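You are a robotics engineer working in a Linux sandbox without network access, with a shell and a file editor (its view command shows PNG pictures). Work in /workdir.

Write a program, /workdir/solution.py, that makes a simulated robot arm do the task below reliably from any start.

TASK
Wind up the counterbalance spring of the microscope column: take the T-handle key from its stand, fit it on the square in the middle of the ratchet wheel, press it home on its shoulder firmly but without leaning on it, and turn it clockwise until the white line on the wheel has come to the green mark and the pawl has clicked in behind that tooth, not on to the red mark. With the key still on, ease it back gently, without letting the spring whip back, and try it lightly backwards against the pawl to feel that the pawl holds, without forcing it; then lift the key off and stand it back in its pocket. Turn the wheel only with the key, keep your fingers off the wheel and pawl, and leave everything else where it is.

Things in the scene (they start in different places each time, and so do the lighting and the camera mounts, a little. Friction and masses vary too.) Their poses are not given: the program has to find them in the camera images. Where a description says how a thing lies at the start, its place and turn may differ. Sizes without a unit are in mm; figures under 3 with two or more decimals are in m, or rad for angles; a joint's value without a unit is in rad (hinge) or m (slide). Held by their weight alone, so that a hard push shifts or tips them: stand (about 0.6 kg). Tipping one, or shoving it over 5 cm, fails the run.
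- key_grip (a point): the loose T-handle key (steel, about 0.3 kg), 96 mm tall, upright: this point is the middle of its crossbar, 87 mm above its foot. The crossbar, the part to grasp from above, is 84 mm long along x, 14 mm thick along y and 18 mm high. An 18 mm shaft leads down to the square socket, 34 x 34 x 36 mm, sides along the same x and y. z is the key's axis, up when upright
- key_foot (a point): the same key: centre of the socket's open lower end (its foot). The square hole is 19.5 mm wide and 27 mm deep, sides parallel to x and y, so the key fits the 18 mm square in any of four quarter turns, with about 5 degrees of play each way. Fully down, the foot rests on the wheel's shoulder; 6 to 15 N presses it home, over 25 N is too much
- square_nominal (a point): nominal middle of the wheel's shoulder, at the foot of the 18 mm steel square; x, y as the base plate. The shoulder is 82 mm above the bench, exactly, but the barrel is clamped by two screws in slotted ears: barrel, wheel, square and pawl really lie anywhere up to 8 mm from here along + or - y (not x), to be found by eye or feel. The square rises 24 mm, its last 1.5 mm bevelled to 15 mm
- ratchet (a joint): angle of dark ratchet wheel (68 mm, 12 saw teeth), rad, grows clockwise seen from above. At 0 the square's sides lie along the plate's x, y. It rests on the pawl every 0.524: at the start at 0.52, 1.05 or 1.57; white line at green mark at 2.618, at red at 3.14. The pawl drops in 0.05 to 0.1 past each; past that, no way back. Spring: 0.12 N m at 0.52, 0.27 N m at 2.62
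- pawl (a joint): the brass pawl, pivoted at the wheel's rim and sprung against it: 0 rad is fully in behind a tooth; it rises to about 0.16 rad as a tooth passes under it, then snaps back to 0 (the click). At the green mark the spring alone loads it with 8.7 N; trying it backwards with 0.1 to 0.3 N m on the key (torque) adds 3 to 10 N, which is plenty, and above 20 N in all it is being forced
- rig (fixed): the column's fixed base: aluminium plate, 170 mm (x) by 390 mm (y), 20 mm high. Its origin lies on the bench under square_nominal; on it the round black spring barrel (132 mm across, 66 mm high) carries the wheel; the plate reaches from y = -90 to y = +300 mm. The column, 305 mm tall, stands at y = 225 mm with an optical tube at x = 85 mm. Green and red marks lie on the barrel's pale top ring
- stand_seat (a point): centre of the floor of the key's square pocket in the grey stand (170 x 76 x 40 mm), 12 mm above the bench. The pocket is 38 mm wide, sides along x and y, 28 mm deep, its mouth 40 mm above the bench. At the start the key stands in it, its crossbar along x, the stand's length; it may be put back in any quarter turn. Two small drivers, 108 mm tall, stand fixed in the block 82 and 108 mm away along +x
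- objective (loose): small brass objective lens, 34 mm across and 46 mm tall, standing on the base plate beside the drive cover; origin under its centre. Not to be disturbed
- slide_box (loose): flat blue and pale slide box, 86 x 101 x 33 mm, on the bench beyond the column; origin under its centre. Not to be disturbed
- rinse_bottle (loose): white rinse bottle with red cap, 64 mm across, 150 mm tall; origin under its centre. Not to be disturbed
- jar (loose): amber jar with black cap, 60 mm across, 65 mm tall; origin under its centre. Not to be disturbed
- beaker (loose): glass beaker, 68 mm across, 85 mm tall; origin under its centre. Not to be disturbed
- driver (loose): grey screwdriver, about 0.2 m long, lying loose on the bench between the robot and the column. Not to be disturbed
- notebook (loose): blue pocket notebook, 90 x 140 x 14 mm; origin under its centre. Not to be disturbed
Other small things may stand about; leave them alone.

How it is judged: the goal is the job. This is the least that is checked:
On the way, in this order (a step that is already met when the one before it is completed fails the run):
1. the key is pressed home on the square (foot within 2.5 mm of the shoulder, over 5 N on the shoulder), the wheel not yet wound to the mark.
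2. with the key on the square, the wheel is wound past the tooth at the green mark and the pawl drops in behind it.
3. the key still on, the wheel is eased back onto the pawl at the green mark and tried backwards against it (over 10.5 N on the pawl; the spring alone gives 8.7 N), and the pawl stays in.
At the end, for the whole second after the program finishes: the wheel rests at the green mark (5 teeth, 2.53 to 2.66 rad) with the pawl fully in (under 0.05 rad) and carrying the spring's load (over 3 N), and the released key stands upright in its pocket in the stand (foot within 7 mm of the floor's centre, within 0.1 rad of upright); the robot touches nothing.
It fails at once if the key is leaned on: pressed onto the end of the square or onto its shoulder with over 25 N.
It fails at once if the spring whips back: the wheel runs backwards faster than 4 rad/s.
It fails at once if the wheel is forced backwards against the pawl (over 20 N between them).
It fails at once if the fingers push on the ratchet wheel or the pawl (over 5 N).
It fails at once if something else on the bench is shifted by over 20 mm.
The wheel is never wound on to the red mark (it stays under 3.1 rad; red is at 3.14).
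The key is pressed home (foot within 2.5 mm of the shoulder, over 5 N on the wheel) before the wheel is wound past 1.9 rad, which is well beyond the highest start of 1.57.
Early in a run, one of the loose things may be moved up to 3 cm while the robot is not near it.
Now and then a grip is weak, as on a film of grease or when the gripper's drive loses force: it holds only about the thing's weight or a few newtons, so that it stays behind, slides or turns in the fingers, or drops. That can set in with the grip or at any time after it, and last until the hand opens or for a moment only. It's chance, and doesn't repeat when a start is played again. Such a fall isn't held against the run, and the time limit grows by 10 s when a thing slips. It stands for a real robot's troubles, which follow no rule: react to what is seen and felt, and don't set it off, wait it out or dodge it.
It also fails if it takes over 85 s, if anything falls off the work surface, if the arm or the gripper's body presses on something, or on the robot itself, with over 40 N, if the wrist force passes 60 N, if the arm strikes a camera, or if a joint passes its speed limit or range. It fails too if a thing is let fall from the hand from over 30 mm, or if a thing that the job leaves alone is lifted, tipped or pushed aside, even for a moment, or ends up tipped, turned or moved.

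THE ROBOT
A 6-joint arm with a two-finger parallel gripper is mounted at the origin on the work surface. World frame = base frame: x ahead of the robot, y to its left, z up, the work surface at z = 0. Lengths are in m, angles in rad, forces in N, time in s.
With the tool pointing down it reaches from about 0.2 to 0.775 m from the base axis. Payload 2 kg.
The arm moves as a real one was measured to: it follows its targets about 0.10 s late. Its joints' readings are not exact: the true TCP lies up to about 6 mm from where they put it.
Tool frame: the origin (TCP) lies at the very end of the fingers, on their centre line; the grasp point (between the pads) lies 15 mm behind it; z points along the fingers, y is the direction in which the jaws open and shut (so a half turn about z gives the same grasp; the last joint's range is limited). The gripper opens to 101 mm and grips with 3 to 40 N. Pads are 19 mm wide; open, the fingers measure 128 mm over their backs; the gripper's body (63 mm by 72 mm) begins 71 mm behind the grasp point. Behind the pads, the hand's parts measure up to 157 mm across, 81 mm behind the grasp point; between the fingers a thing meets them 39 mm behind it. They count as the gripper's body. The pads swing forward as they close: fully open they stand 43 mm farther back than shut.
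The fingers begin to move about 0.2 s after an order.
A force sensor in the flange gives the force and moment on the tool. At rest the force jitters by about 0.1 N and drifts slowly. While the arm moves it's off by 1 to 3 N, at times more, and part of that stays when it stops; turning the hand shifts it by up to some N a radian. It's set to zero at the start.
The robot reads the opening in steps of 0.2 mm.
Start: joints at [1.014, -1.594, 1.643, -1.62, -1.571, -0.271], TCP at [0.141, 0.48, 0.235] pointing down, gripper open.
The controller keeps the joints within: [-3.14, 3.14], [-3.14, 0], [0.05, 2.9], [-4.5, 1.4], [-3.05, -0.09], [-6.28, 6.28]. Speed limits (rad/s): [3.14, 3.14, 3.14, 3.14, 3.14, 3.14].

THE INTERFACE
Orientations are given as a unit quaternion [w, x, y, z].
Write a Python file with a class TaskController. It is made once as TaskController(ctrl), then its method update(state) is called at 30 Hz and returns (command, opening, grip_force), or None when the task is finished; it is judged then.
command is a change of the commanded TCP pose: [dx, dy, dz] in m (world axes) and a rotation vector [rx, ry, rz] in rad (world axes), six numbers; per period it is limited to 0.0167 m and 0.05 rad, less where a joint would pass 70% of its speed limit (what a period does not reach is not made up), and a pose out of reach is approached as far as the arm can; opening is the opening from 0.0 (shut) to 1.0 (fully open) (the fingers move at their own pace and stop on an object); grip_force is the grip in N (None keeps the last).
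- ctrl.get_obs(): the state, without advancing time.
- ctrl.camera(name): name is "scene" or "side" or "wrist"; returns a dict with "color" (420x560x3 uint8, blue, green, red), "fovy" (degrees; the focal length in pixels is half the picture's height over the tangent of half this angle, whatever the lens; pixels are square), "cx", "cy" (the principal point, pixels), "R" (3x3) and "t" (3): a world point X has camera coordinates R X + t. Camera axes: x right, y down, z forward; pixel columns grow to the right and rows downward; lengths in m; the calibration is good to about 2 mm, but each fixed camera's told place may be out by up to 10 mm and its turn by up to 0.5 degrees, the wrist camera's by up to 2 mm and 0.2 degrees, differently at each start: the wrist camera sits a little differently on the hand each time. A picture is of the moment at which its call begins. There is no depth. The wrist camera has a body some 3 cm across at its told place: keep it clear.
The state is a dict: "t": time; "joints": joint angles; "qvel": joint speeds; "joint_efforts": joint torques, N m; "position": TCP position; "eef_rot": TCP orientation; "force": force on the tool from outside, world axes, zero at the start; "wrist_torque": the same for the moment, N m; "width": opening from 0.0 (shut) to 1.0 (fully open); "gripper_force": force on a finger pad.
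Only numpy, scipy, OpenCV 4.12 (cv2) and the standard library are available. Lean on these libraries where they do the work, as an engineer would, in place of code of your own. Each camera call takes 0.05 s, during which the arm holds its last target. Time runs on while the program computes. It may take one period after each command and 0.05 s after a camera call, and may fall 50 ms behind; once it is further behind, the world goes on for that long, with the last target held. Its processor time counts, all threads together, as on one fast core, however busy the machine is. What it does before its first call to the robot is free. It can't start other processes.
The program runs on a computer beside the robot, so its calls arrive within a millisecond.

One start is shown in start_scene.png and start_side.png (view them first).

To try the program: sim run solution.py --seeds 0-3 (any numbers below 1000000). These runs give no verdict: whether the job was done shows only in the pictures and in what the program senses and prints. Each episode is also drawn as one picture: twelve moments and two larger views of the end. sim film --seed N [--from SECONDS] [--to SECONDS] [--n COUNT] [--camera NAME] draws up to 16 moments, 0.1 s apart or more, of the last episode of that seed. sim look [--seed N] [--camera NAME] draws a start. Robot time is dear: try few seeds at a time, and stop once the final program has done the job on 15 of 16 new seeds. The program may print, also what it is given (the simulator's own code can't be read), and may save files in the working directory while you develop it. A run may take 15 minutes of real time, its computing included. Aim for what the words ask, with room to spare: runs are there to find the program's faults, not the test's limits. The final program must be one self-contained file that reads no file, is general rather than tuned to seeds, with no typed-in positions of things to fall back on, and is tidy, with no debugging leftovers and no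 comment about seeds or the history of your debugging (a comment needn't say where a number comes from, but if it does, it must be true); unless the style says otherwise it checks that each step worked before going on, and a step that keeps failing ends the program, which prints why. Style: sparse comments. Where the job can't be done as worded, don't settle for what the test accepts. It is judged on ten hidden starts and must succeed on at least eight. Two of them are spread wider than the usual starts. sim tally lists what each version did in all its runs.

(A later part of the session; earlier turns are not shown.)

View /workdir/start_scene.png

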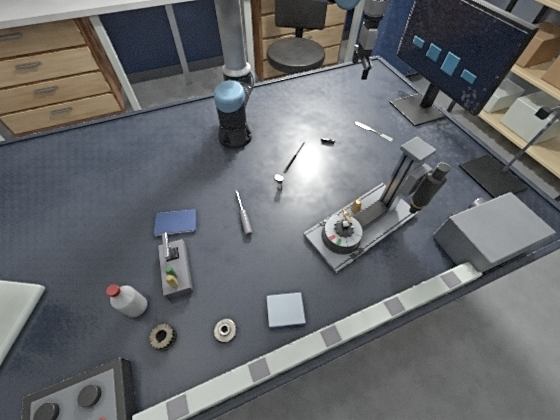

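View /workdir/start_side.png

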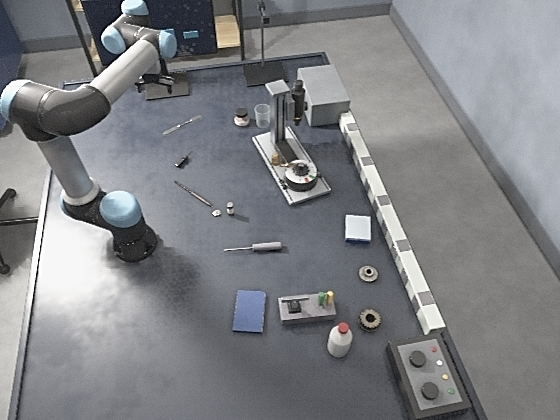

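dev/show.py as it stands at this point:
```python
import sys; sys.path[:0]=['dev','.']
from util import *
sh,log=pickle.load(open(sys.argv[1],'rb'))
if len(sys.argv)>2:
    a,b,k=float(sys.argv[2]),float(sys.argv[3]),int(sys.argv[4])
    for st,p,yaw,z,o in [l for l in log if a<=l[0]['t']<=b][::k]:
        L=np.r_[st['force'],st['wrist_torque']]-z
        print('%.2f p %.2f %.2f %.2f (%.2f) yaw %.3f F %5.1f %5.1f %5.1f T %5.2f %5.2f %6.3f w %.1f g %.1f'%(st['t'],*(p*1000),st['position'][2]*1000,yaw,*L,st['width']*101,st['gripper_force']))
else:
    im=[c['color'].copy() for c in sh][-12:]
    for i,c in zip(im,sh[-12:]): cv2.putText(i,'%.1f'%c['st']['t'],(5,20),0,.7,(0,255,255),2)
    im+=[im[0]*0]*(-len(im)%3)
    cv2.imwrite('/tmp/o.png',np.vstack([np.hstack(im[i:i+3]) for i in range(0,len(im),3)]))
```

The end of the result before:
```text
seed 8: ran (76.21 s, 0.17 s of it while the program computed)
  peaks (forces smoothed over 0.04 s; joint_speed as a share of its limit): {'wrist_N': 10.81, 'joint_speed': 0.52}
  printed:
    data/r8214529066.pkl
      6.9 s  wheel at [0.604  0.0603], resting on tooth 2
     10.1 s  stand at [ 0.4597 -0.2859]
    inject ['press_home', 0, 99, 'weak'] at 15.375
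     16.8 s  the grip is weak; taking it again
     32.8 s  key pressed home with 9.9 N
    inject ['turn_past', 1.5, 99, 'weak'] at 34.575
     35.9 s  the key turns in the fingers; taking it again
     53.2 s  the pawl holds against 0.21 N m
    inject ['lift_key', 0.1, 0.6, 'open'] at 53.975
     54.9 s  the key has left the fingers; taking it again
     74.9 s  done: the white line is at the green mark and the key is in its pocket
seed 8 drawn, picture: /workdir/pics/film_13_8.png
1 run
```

```bash
cd /workdir; python3 dev/show.py data/r8214529066.pkl 10 24 6; echo;  python3 dev/show.py data/r8214529066.pkl 34.3 36.5 2; echo; python3 dev/show.py data/r8214529066.pkl 43 55 5
```

View /workdir/pics/film_13_8.png

```text
10.03 p 459.40 -286.27 135.53 (135.52) yaw -0.193 F  -0.0  -0.7   0.9 T  0.01  0.01  0.017 w 100.9 g 0.0
10.28 p 459.61 -285.99 125.29 (134.31) yaw -0.193 F   0.0   0.4   1.2 T -0.01 -0.00 -0.010 w 100.9 g 0.0
10.47 p 459.68 -285.89 121.53 (122.46) yaw -0.193 F   0.2   0.3  -1.1 T  0.01  0.00 -0.005 w 100.9 g 0.0
10.68 p 459.68 -285.89 121.53 (121.53) yaw -0.193 F  -0.3  -0.5   0.1 T  0.01  0.00 -0.006 w 97.1 g 0.0
10.88 p 459.68 -285.89 121.53 (121.52) yaw -0.193 F   0.4  -0.0   0.2 T  0.01  0.01 -0.011 w 76.5 g 0.0
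11.07 p 459.68 -285.89 121.53 (121.53) yaw -0.193 F  -0.3  -0.2  -0.1 T  0.00  0.01  0.001 w 44.3 g 0.0
11.28 p 459.68 -285.89 121.53 (121.52) yaw -0.193 F   0.0   0.0  -0.1 T -0.01 -0.00 -0.012 w 17.4 g 0.0
11.47 p 459.68 -285.89 121.53 (121.53) yaw -0.193 F  -0.1  -0.1  -0.3 T -0.01 -0.01 -0.006 w 0.0 g 0.0
11.68 p 459.68 -285.89 121.53 (121.52) yaw -0.193 F   0.1  -0.3  -0.1 T  0.00  0.01  0.007 w -0.0 g 0.0
11.88 p 459.68 -285.89 119.93 (121.26) yaw -0.193 F   0.1   0.2   0.3 T -0.01 -0.00 -0.009 w -0.0 g 0.0
12.07 p 459.68 -285.89 117.53 (119.03) yaw -0.193 F  -0.7  -0.3  -0.4 T -0.01 -0.00  0.004 w -0.0 g 0.0
12.28 p 459.68 -285.89 115.63 (116.66) yaw -0.193 F  -0.1  -0.1   0.2 T  0.01  0.00  0.002 w -0.0 g 0.0
12.47 p 459.68 -285.89 114.23 (115.10) yaw -0.193 F   0.0  -0.1   0.3 T -0.00 -0.00  0.002 w -0.0 g 0.0
12.68 p 459.68 -285.89 112.83 (113.70) yaw -0.193 F  -0.2  -0.1   0.4 T -0.01  0.00  0.001 w -0.0 g 0.0
12.88 p 459.68 -285.89 111.43 (112.30) yaw -0.193 F  -0.1   0.2  -0.4 T -0.01 -0.00 -0.010 w -0.0 g 0.0
13.07 p 459.65 -285.85 110.55 (111.38) yaw -0.193 F  -1.4   1.7   9.6 T  0.41  0.39  0.002 w 0.0 g 5.1
13.28 p 459.68 -285.88 113.24 (111.58) yaw -0.193 F  -0.0   0.2  -1.3 T  0.02  0.01 -0.004 w 0.0 g 0.1
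13.47 p 459.68 -285.89 113.38 (113.32) yaw -0.193 F  -0.1  -0.5  -0.6 T -0.02 -0.02 -0.006 w 15.7 g 0.0
13.68 p 459.68 -285.89 113.21 (113.37) yaw -0.193 F  -0.5   0.1  -0.7 T -0.01 -0.01  0.001 w 40.0 g 0.0
13.88 p 459.68 -285.89 108.90 (112.27) yaw -0.193 F   0.1   0.1  -0.5 T -0.01 -0.02 -0.005 w 40.3 g 0.0
14.07 p 459.68 -285.89 99.36 (105.30) yaw -0.193 F  -1.2   0.3  -0.3 T -0.01 -0.01  0.008 w 40.3 g 0.0
14.28 p 459.68 -285.89 95.05 (97.08) yaw -0.193 F  -0.1   0.1  -0.7 T -0.00 -0.00  0.016 w 40.3 g 0.0
14.47 p 459.68 -285.89 94.88 (94.92) yaw -0.193 F   0.6   0.5  -0.2 T -0.01 -0.00 -0.008 w 40.3 g 0.0
14.68 p 459.68 -285.89 94.88 (94.88) yaw -0.193 F   0.4  -0.0  -0.3 T -0.01 -0.01 -0.009 w 40.3 g 0.0
14.88 p 459.68 -285.89 94.88 (94.88) yaw -0.193 F  -0.0   0.1  -0.2 T -0.01 -0.01 -0.004 w 40.3 g 0.0
15.07 p 459.68 -285.89 94.88 (94.87) yaw -0.193 F   0.1  -0.2  -0.4 T  0.01 -0.02  0.004 w 29.0 g 0.0
15.28 p 459.68 -285.89 94.88 (95.17) yaw -0.193 F  -0.8   1.6   4.9 T  0.41  0.34 -0.020 w 12.3 g 35.3
15.47 p 459.64 -285.84 94.61 (95.01) yaw -0.193 F  -0.9   0.4   6.2 T  0.08  0.27 -0.003 w 13.8 g 4.2
15.68 p 459.49 -285.81 94.40 (94.91) yaw -0.193 F  -1.2   0.8   8.0 T  0.15  0.34  0.010 w 13.8 g 4.2
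15.88 p 459.36 -285.79 94.22 (94.74) yaw -0.193 F  -0.9   0.6   8.4 T  0.13  0.34  0.003 w 13.8 g 4.2
16.07 p 459.23 -285.77 94.06 (94.57) yaw -0.193 F  -0.9   0.8   8.4 T  0.14  0.31  0.007 w 13.8 g 4.3
16.27 p 459.13 -285.73 93.89 (94.43) yaw -0.193 F  -1.0   0.2   8.3 T  0.16  0.23  0.007 w 13.8 g 4.3
16.48 p 459.09 -285.69 93.74 (94.29) yaw -0.193 F  -0.6   0.6   8.6 T  0.15  0.12  0.012 w 13.8 g 4.3
16.68 p 459.09 -285.74 93.22 (93.65) yaw -0.193 F  -0.3  -0.7   4.6 T -0.16  0.08  0.001 w 13.8 g 4.6
16.88 p 459.08 -285.74 93.05 (93.57) yaw -0.193 F  -0.9   0.6   9.1 T  0.15  0.21  0.007 w 13.3 g 19.2
17.07 p 459.08 -285.74 93.05 (93.22) yaw -0.193 F  -0.2   0.2   3.2 T  0.01  0.02  0.001 w 20.6 g 0.0
17.27 p 459.08 -285.74 93.05 (93.05) yaw -0.193 F  -0.4   0.8   3.0 T  0.00  0.00  0.004 w 40.3 g 0.0
17.48 p 459.08 -285.74 99.05 (93.43) yaw -0.193 F  -0.4   0.0   2.4 T -0.00 -0.01 -0.003 w 40.3 g 0.0
17.68 p 459.08 -285.74 132.83 (110.88) yaw -0.193 F  -0.9   0.8   1.8 T -0.00 -0.00  0.003 w 40.3 g 0.0
17.88 p 459.08 -285.74 143.05 (139.42) yaw -0.193 F  -0.5   0.3   3.1 T -0.00 -0.01  0.007 w 40.3 g 0.0
18.07 p 459.68 -285.89 143.38 (143.15) yaw -0.193 F  -0.3   0.3   1.8 T -0.01 -0.01  0.007 w 40.3 g 0.0
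18.27 p 459.68 -285.89 143.38 (143.37) yaw -0.193 F  -0.2   0.6   2.2 T -0.00 -0.02  0.007 w 40.3 g 0.0
18.48 p 459.68 -285.89 143.38 (143.37) yaw -0.193 F  -0.1   0.4   1.8 T -0.02 -0.01 -0.003 w 20.5 g 0.0
18.68 p 459.68 -285.89 143.38 (143.37) yaw -0.193 F  -0.4   0.0   2.2 T -0.00 -0.01  0.004 w 0.0 g 0.0
18.88 p 459.68 -285.89 143.38 (143.37) yaw -0.193 F  -0.7   0.6   2.2 T -0.01 -0.02 -0.000 w -0.0 g 0.0
19.07 p 459.68 -285.89 142.18 (143.29) yaw -0.193 F  -0.1   0.0   0.5 T -0.00  0.00  0.006 w -0.0 g 0.0
19.27 p 459.68 -285.89 139.78 (141.27) yaw -0.193 F  -0.1  -0.0   0.5 T  0.01  0.01  0.010 w -0.0 g 0.0
19.48 p 459.68 -285.89 137.38 (138.87) yaw -0.193 F  -0.3   0.2   1.3 T  0.01  0.01  0.005 w -0.0 g 0.0
19.68 p 459.68 -285.89 134.98 (136.47) yaw -0.193 F  -0.5   0.4   1.4 T  0.02  0.02  0.013 w -0.0 g 0.0
19.88 p 459.68 -285.89 132.58 (134.07) yaw -0.193 F  -0.7  -0.0   0.7 T  0.01  0.01  0.016 w -0.0 g 0.0
20.07 p 459.68 -285.89 130.18 (131.66) yaw -0.193 F  -0.9  -0.0   1.4 T  0.00  0.02  0.008 w -0.0 g 0.0
20.27 p 459.68 -285.89 127.78 (129.27) yaw -0.193 F  -0.3  -0.6   1.3 T  0.02  0.02  0.013 w -0.0 g 0.0
20.48 p 459.68 -285.89 125.38 (126.87) yaw -0.193 F  -0.4  -1.1   0.9 T  0.00  0.01  0.007 w -0.0 g 0.0
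20.68 p 459.68 -285.89 122.98 (124.47) yaw -0.193 F   0.1   0.4   0.5 T  0.01  0.00 -0.007 w -0.0 g 0.0
20.88 p 459.68 -285.89 120.58 (122.07) yaw -0.193 F  -0.1  -0.3   1.5 T  0.02  0.02 -0.003 w -0.0 g 0.0
21.07 p 459.68 -285.89 118.18 (119.67) yaw -0.193 F  -0.8  -0.0   1.3 T  0.01  0.02  0.014 w -0.0 g 0.0
21.27 p 459.68 -285.89 115.78 (117.27) yaw -0.193 F   0.2  -0.7   0.6 T  0.01  0.01  0.010 w -0.0 g 0.0
21.48 p 459.68 -285.89 113.71 (114.88) yaw -0.193 F   0.3  -0.0   1.0 T  0.01  0.01 -0.002 w -0.0 g 0.0
21.68 p 459.68 -285.89 112.31 (113.19) yaw -0.193 F  -0.4  -0.3   0.9 T  0.02  0.01  0.010 w -0.0 g 0.0
21.88 p 459.68 -285.89 110.91 (111.77) yaw -0.193 F  -0.6  -0.3   1.4 T  0.00  0.01  0.016 w -0.0 g 0.0
22.07 p 459.63 -285.83 111.44 (111.42) yaw -0.193 F  -1.8   0.4   9.9 T  0.39  0.39  0.015 w 0.0 g 4.3
22.27 p 459.68 -285.89 113.40 (112.82) yaw -0.193 F  -0.4  -0.0   1.0 T  0.01  0.02  0.008 w 3.0 g 0.0
22.48 p 459.68 -285.89 113.40 (113.39) yaw -0.193 F   0.0   0.1   0.7 T -0.00  0.01  0.006 w 28.4 g 0.0
22.68 p 459.68 -285.89 112.03 (113.25) yaw -0.193 F   0.0  -0.2   0.6 T  0.01  0.00  0.007 w 40.3 g 0.0
22.88 p 459.68 -285.89 104.15 (109.66) yaw -0.193 F  -0.4  -0.3   1.0 T  0.01  0.01 -0.002 w 40.3 g 0.0
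23.07 p 459.68 -285.89 96.28 (100.59) yaw -0.193 F  -0.1  -0.0   1.6 T  0.01  0.02 -0.003 w 40.3 g 0.0
23.27 p 459.68 -285.89 94.90 (95.38) yaw -0.193 F  -0.2  -0.5   1.4 T  0.01  0.00  0.014 w 40.3 g 0.0
23.48 p 459.68 -285.89 94.90 (94.89) yaw -0.193 F   0.1   0.2   1.0 T  0.01  0.01  0.014 w 40.3 g 0.0
23.68 p 459.68 -285.89 94.90 (94.90) yaw -0.193 F   0.1   0.1   0.2 T -0.00 -0.01 -0.008 w 40.3 g 0.0
23.88 p 459.68 -285.89 94.90 (94.90) yaw -0.193 F  -0.2  -0.3   0.0 T  0.00 -0.00  0.007 w 40.3 g 0.0

34.31 p 603.98 60.51 166.80 (166.60) yaw 0.082 F   0.1   2.5   0.8 T -0.04 -0.18  0.212 w 12.3 g 35.0
34.38 p 604.00 60.51 166.80 (166.60) yaw 0.042 F   0.1   1.6  -0.0 T -0.06 -0.18  0.229 w 12.3 g 35.0
34.44 p 604.01 60.51 166.80 (166.60) yaw 0.002 F   0.5   2.6   0.7 T -0.08 -0.18  0.207 w 12.3 g 35.1
34.51 p 604.03 60.51 166.80 (166.59) yaw -0.038 F   0.5   2.6   1.4 T -0.09 -0.17  0.186 w 12.3 g 35.0
34.58 p 604.05 60.51 166.80 (166.60) yaw -0.078 F  -0.2   2.8   0.5 T -0.10 -0.20  0.214 w 12.3 g 35.0
34.64 p 604.05 60.51 166.80 (166.60) yaw -0.074 F   0.8   2.6   1.2 T -0.18  0.00  0.057 w 15.5 g 4.9
34.71 p 604.05 60.50 166.80 (166.62) yaw -0.066 F   0.2   3.2   0.6 T -0.12  0.02  0.126 w 15.7 g 5.4
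34.77 p 604.05 60.50 166.80 (166.62) yaw -0.054 F   0.2   2.8   0.8 T -0.11  0.05  0.133 w 15.9 g 5.5
34.84 p 604.05 60.50 166.80 (166.62) yaw -0.038 F   0.2   2.8   1.2 T -0.12  0.05  0.098 w 15.9 g 4.5
34.91 p 604.05 60.49 166.80 (166.62) yaw -0.018 F   0.3   2.2   0.7 T -0.10  0.02  0.059 w 15.9 g 3.0
34.98 p 604.05 60.49 166.80 (166.63) yaw 0.002 F   0.5   2.8   1.4 T -0.10  0.02  0.017 w 15.5 g 2.7
35.04 p 604.05 60.49 166.80 (166.67) yaw 0.022 F  -0.2   2.7   1.7 T -0.11  0.09 -0.001 w 15.3 g 2.6
35.11 p 604.05 60.49 166.80 (166.71) yaw 0.042 F   0.2   2.9   2.2 T -0.11  0.09 -0.007 w 15.0 g 2.6
35.17 p 604.05 60.48 166.80 (166.73) yaw 0.054 F  -0.5   2.5   2.2 T -0.12  0.11  0.000 w 14.6 g 2.6
35.24 p 604.04 60.48 166.80 (166.76) yaw 0.059 F  -0.8   1.9   2.4 T -0.14  0.15  0.009 w 14.2 g 2.6
35.31 p 604.04 60.47 166.80 (166.78) yaw 0.069 F  -0.5   1.9   2.7 T -0.11  0.11 -0.002 w 14.0 g 2.6
35.38 p 604.03 60.46 166.80 (166.79) yaw 0.084 F  -1.0   1.8   2.8 T -0.15  0.18  0.003 w 14.0 g 2.6
35.44 p 604.03 60.46 166.80 (166.78) yaw 0.099 F   0.0   2.0   2.7 T -0.16  0.05 -0.019 w 13.8 g 2.7
35.51 p 604.03 60.45 166.80 (166.78) yaw 0.112 F   0.4   2.4   2.3 T -0.07  0.03 -0.028 w 13.8 g 2.7
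35.58 p 604.03 60.45 166.80 (166.78) yaw 0.122 F   0.5   2.2   2.3 T -0.04  0.02 -0.039 w 13.8 g 2.7
35.64 p 604.03 60.45 166.80 (166.78) yaw 0.130 F   0.1   2.0   2.3 T -0.02  0.02 -0.037 w 13.8 g 2.7
35.71 p 604.03 60.45 166.80 (166.79) yaw 0.137 F  -0.4   2.3   1.9 T -0.01  0.02 -0.029 w 13.8 g 2.7
35.77 p 604.03 60.45 166.80 (166.78) yaw 0.142 F   0.1   2.6   2.5 T -0.01  0.03 -0.043 w 13.8 g 2.7
35.84 p 604.03 60.45 166.80 (166.78) yaw 0.147 F   0.2   2.0   2.8 T -0.01  0.05 -0.032 w 13.8 g 2.7
35.91 p 604.03 60.45 166.80 (166.78) yaw 0.149 F   0.4   2.6   2.3 T  0.00  0.04 -0.047 w 13.8 g 2.7
35.98 p 604.03 60.45 166.80 (167.17) yaw 0.149 F   0.0   2.2   1.0 T -0.02  0.00 -0.023 w 11.9 g 38.0
36.04 p 604.03 60.45 166.80 (167.12) yaw 0.149 F   0.0   2.5   5.3 T  0.09 -0.07 -0.056 w 11.9 g 38.5
36.11 p 604.03 60.45 166.80 (167.10) yaw 0.149 F   0.1   3.1   5.4 T  0.07 -0.06 -0.049 w 11.9 g 38.5
36.17 p 604.03 60.45 166.80 (166.92) yaw 0.149 F  -0.4   2.1   2.2 T  0.01  0.03 -0.024 w 15.2 g 0.0
36.24 p 604.03 60.45 166.80 (166.80) yaw 0.149 F   0.0   2.4   2.5 T  0.00  0.01 -0.012 w 23.5 g 0.0
36.31 p 604.03 60.45 166.80 (166.80) yaw 0.149 F  -0.3   2.5   2.4 T -0.01  0.02 -0.028 w 31.8 g 0.0
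36.38 p 604.03 60.45 166.80 (166.79) yaw 0.149 F  -0.0   2.7   2.8 T -0.00  0.01 -0.014 w 39.8 g 0.0
36.44 p 604.03 60.45 166.80 (166.79) yaw 0.149 F  -0.5   2.5   2.7 T -0.00  0.01 -0.015 w 40.3 g 0.0

43.01 p 604.03 60.26 165.34 (165.34) yaw 0.149 F   0.3   0.4   0.2 T  0.00 -0.01  0.004 w 37.3 g 0.0
43.17 p 604.03 60.26 165.34 (165.33) yaw 0.149 F  -0.2  -0.1  -0.1 T -0.01  0.00  0.002 w 16.3 g 0.0
43.34 p 604.03 60.26 165.34 (165.62) yaw 0.149 F  -1.3   1.0   3.1 T  0.16  0.34 -0.006 w 12.3 g 35.3
43.51 p 603.91 60.30 165.06 (165.60) yaw 0.149 F  -1.5   1.0   7.5 T  0.20  0.39 -0.006 w 12.3 g 35.5
43.67 p 603.77 60.35 164.91 (165.55) yaw 0.149 F  -1.5   0.9   8.9 T  0.22  0.42 -0.013 w 12.3 g 35.7
43.84 p 603.65 60.41 164.84 (165.53) yaw 0.149 F  -1.0   1.4   9.8 T  0.23  0.30 -0.002 w 12.3 g 35.7
44.01 p 603.57 60.48 165.61 (165.55) yaw 0.149 F  -0.7   1.1   8.5 T  0.17  0.07 -0.011 w 12.3 g 35.6
44.17 p 603.59 60.48 166.81 (165.83) yaw 0.149 F  -0.7   1.0   0.3 T -0.01  0.02 -0.012 w 12.3 g 34.8
44.34 p 603.59 60.48 166.81 (166.52) yaw 0.132 F   0.1   0.9   0.4 T -0.00 -0.01 -0.019 w 12.3 g 34.8
44.51 p 603.59 60.48 166.81 (166.55) yaw 0.088 F  -0.2   0.5  -0.2 T  0.03 -0.08  0.004 w 12.3 g 34.8
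44.67 p 603.66 60.45 166.81 (166.59) yaw 0.015 F   0.8   0.2   0.7 T -0.24 -0.37  0.061 w 12.3 g 34.9
44.84 p 603.74 60.39 166.81 (166.59) yaw -0.081 F  -0.3   1.1  -0.1 T -0.21 -0.21  0.230 w 12.3 g 35.0
45.01 p 603.77 60.34 166.81 (166.59) yaw -0.181 F   0.3   0.3   0.9 T -0.22 -0.13  0.244 w 12.3 g 35.0
45.17 p 603.78 60.29 166.81 (166.59) yaw -0.281 F   0.1   1.5   1.1 T -0.20 -0.11  0.248 w 12.3 g 35.0
45.34 p 603.79 60.25 166.81 (166.59) yaw -0.381 F   0.3   1.8  -0.5 T -0.17 -0.10  0.254 w 12.3 g 35.0
45.51 p 603.80 60.21 166.81 (166.58) yaw -0.481 F   0.7   1.5   0.8 T -0.15 -0.09  0.285 w 12.3 g 35.0
45.67 p 603.81 60.19 166.81 (166.59) yaw -0.581 F   1.0   2.7  -0.3 T -0.15 -0.12  0.239 w 12.3 g 35.0
45.84 p 603.82 60.17 166.81 (166.59) yaw -0.681 F   1.3   1.6   0.7 T -0.13 -0.11  0.282 w 12.3 g 35.0
46.01 p 603.82 60.15 166.81 (166.59) yaw -0.781 F   2.0   2.7   0.6 T -0.14 -0.10  0.291 w 12.3 g 35.0
46.17 p 603.82 60.13 166.81 (166.58) yaw -0.881 F   2.8   2.5   0.2 T -0.14 -0.09  0.298 w 12.3 g 35.0
46.34 p 603.82 60.10 166.81 (166.59) yaw -0.981 F   2.2   2.6   0.3 T -0.15 -0.07  0.328 w 12.3 g 35.0
46.51 p 603.82 60.08 166.81 (166.59) yaw -1.076 F   2.5   3.1   0.7 T -0.13 -0.07  0.324 w 12.3 g 35.0
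46.67 p 603.82 60.07 166.81 (166.59) yaw -1.136 F   3.2   3.6   1.1 T -0.12 -0.07  0.330 w 12.3 g 35.0
46.84 p 603.82 60.06 166.81 (166.59) yaw -1.171 F   2.8   3.1   0.1 T -0.12 -0.05  0.347 w 12.3 g 35.0
47.01 p 603.82 60.05 166.81 (166.59) yaw -1.192 F   3.0   3.2   0.9 T -0.10 -0.05  0.339 w 12.3 g 35.1
47.17 p 603.82 60.04 166.81 (166.60) yaw -1.204 F   3.7   3.6   0.7 T -0.12 -0.05  0.340 w 12.3 g 35.1
47.34 p 603.82 60.03 166.81 (166.59) yaw -1.205 F   3.5   3.8   0.6 T -0.11 -0.04  0.347 w 12.3 g 35.1
47.51 p 603.82 60.03 166.81 (166.58) yaw -1.199 F   3.2   3.5   0.7 T -0.11 -0.05  0.339 w 12.3 g 35.1
47.67 p 603.82 60.03 166.81 (166.59) yaw -1.166 F   2.9   2.9   0.8 T -0.09 -0.04  0.308 w 12.3 g 35.0
47.84 p 603.82 60.03 166.81 (166.59) yaw -1.124 F   3.6   3.4   0.4 T -0.07 -0.04  0.296 w 12.3 g 35.0
48.01 p 603.82 60.03 166.81 (166.59) yaw -1.083 F   3.1   3.5   1.0 T -0.06 -0.04  0.290 w 12.3 g 35.0
48.17 p 603.82 60.03 166.81 (166.59) yaw -1.041 F   3.3   3.6   0.8 T -0.06 -0.05  0.289 w 12.3 g 35.0
48.34 p 603.82 60.03 166.81 (166.59) yaw -0.999 F   2.4   3.2   0.4 T -0.06 -0.06  0.281 w 12.3 g 35.0
48.51 p 603.83 60.03 166.81 (166.60) yaw -0.958 F   2.6   3.8   1.1 T -0.00 -0.17  0.136 w 12.3 g 34.9
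48.67 p 603.87 60.03 166.81 (166.58) yaw -0.927 F   2.4   2.8   0.2 T  0.02 -0.10  0.025 w 12.3 g 34.9
48.84 p 603.87 60.03 166.81 (166.53) yaw -0.908 F   1.7   2.8   0.3 T  0.00 -0.01  0.026 w 12.3 g 34.9
49.01 p 603.87 60.03 166.81 (166.54) yaw -0.898 F   2.2   2.7   0.1 T -0.01 -0.02  0.020 w 12.3 g 34.9
49.17 p 603.87 60.03 166.81 (166.54) yaw -0.898 F   1.9   3.5  -0.2 T -0.00 -0.02  0.025 w 12.3 g 34.9
49.34 p 603.87 60.03 166.81 (166.54) yaw -0.898 F   1.8   3.2   0.2 T -0.00 -0.02  0.028 w 12.3 g 34.9
49.51 p 603.87 60.03 166.81 (166.54) yaw -0.882 F   1.9   3.4   0.1 T -0.01 -0.01 -0.001 w 12.3 g 34.9
49.67 p 603.87 60.03 166.81 (166.54) yaw -0.865 F   2.8   3.7   0.2 T -0.00 -0.01 -0.027 w 12.3 g 34.9
49.84 p 603.87 60.03 166.81 (166.54) yaw -0.856 F   2.2   3.5   0.5 T -0.00 -0.01 -0.004 w 12.3 g 34.9
50.01 p 603.87 60.03 166.81 (166.53) yaw -0.848 F   1.9   3.3  -0.1 T -0.00 -0.01 -0.019 w 12.3 g 34.9
50.17 p 603.87 60.03 166.81 (166.54) yaw -0.840 F   1.8   3.6  -0.0 T -0.02 -0.01 -0.008 w 12.3 g 34.9
50.34 p 603.87 60.03 166.81 (166.53) yaw -0.831 F   1.5   3.6  -0.1 T -0.02 -0.02  0.001 w 12.3 g 34.9
50.51 p 603.87 60.03 166.81 (166.54) yaw -0.823 F   2.0   3.5   0.5 T -0.00 -0.01 -0.008 w 12.3 g 34.9
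50.67 p 603.87 60.03 166.81 (166.54) yaw -0.815 F   2.1   3.4   0.4 T  0.00 -0.01 -0.015 w 12.3 g 34.9
50.84 p 603.87 60.03 166.81 (166.54) yaw -0.806 F   2.4   3.5   0.5 T  0.01 -0.05 -0.013 w 12.3 g 34.9
51.01 p 603.88 60.03 166.81 (166.55) yaw -0.798 F   2.0   3.2  -0.2 T  0.04 -0.12 -0.022 w 12.3 g 34.9
51.17 p 603.91 60.03 166.81 (166.56) yaw -0.790 F   2.1   3.2  -0.5 T  0.06 -0.17 -0.016 w 12.3 g 34.9
51.34 p 603.95 60.03 166.81 (166.56) yaw -0.781 F   2.3   3.4  -0.1 T  0.07 -0.21 -0.017 w 12.3 g 34.9
51.51 p 604.00 60.03 166.81 (166.57) yaw -0.773 F   1.9   3.4  -0.1 T  0.08 -0.17 -0.043 w 12.3 g 34.9
51.67 p 604.02 60.03 166.81 (166.58) yaw -0.765 F   1.9   3.9  -0.1 T  0.08 -0.14 -0.105 w 12.3 g 34.9
51.84 p 604.04 60.03 166.81 (166.57) yaw -0.758 F   1.6   3.7   0.4 T  0.08 -0.12 -0.167 w 12.3 g 35.0
52.01 p 604.04 60.03 166.81 (166.58) yaw -0.758 F   1.7   3.6   0.7 T  0.09 -0.12 -0.210 w 12.3 g 35.0
52.17 p 604.04 60.03 166.81 (166.58) yaw -0.758 F   2.0   3.7   0.6 T  0.09 -0.11 -0.216 w 12.3 g 35.0
52.34 p 604.04 60.03 166.81 (166.58) yaw -0.759 F   2.1   3.8   0.9 T  0.09 -0.12 -0.202 w 12.3 g 35.0
52.51 p 604.05 60.03 166.81 (166.57) yaw -0.781 F   2.4   3.9   0.4 T  0.08 -0.09 -0.141 w 12.3 g 34.9
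52.67 p 604.05 60.03 166.81 (166.56) yaw -0.828 F   1.9   3.2   0.3 T  0.03 -0.03 -0.016 w 12.3 g 34.9
52.84 p 604.05 60.03 166.81 (166.54) yaw -0.864 F   2.2   4.3   0.1 T -0.00 -0.02 -0.023 w 12.3 g 34.9
53.01 p 604.05 60.03 166.81 (166.54) yaw -0.885 F   2.6   3.3   0.2 T -0.00 -0.02 -0.012 w 12.3 g 34.9
53.17 p 604.05 60.03 166.81 (166.54) yaw -0.897 F   3.4   3.4  -0.1 T -0.01 -0.02 -0.031 w 12.3 g 34.9
53.34 p 604.05 60.03 165.88 (166.39) yaw -0.898 F   2.7   3.1  -0.3 T -0.02 -0.01 -0.021 w 12.3 g 34.9
53.51 p 604.00 60.03 165.04 (165.67) yaw -0.898 F   1.0   3.6   7.6 T -0.07  0.65 -0.012 w 12.3 g 35.9
53.67 p 603.66 60.03 164.97 (165.61) yaw -0.898 F   0.3   3.5  10.1 T -0.06  0.78 -0.012 w 12.3 g 36.2
53.84 p 603.44 60.02 164.91 (165.59) yaw -0.898 F   1.1   3.1   9.4 T -0.12  0.43 -0.004 w 12.3 g 36.1
54.01 p 603.35 60.01 169.90 (166.30) yaw -0.898 F   2.3   3.5  -0.8 T  0.08 -0.12  0.002 w 12.3 g 34.9
54.17 p 603.36 60.01 176.90 (170.89) yaw -0.898 F   2.5   3.1  -0.2 T  0.06 -0.08 -0.007 w 12.3 g 34.9
54.34 p 603.36 60.01 186.90 (179.41) yaw -0.898 F   1.7   3.3   2.6 T -0.01 -0.01 -0.020 w 19.1 g 0.0
54.51 p 603.36 60.01 196.33 (188.39) yaw -0.898 F   2.4   3.6   1.9 T -0.02 -0.01 -0.012 w 19.1 g 0.0
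54.67 p 603.36 60.01 207.88 (201.10) yaw -0.898 F   1.8   3.4   2.3 T -0.01 -0.01  0.003 w 19.1 g 0.0
54.84 p 601.51 55.57 207.88 (207.74) yaw -0.889 F   1.7   3.9   2.4 T  0.04 -0.02 -0.012 w 16.1 g 0.0
```

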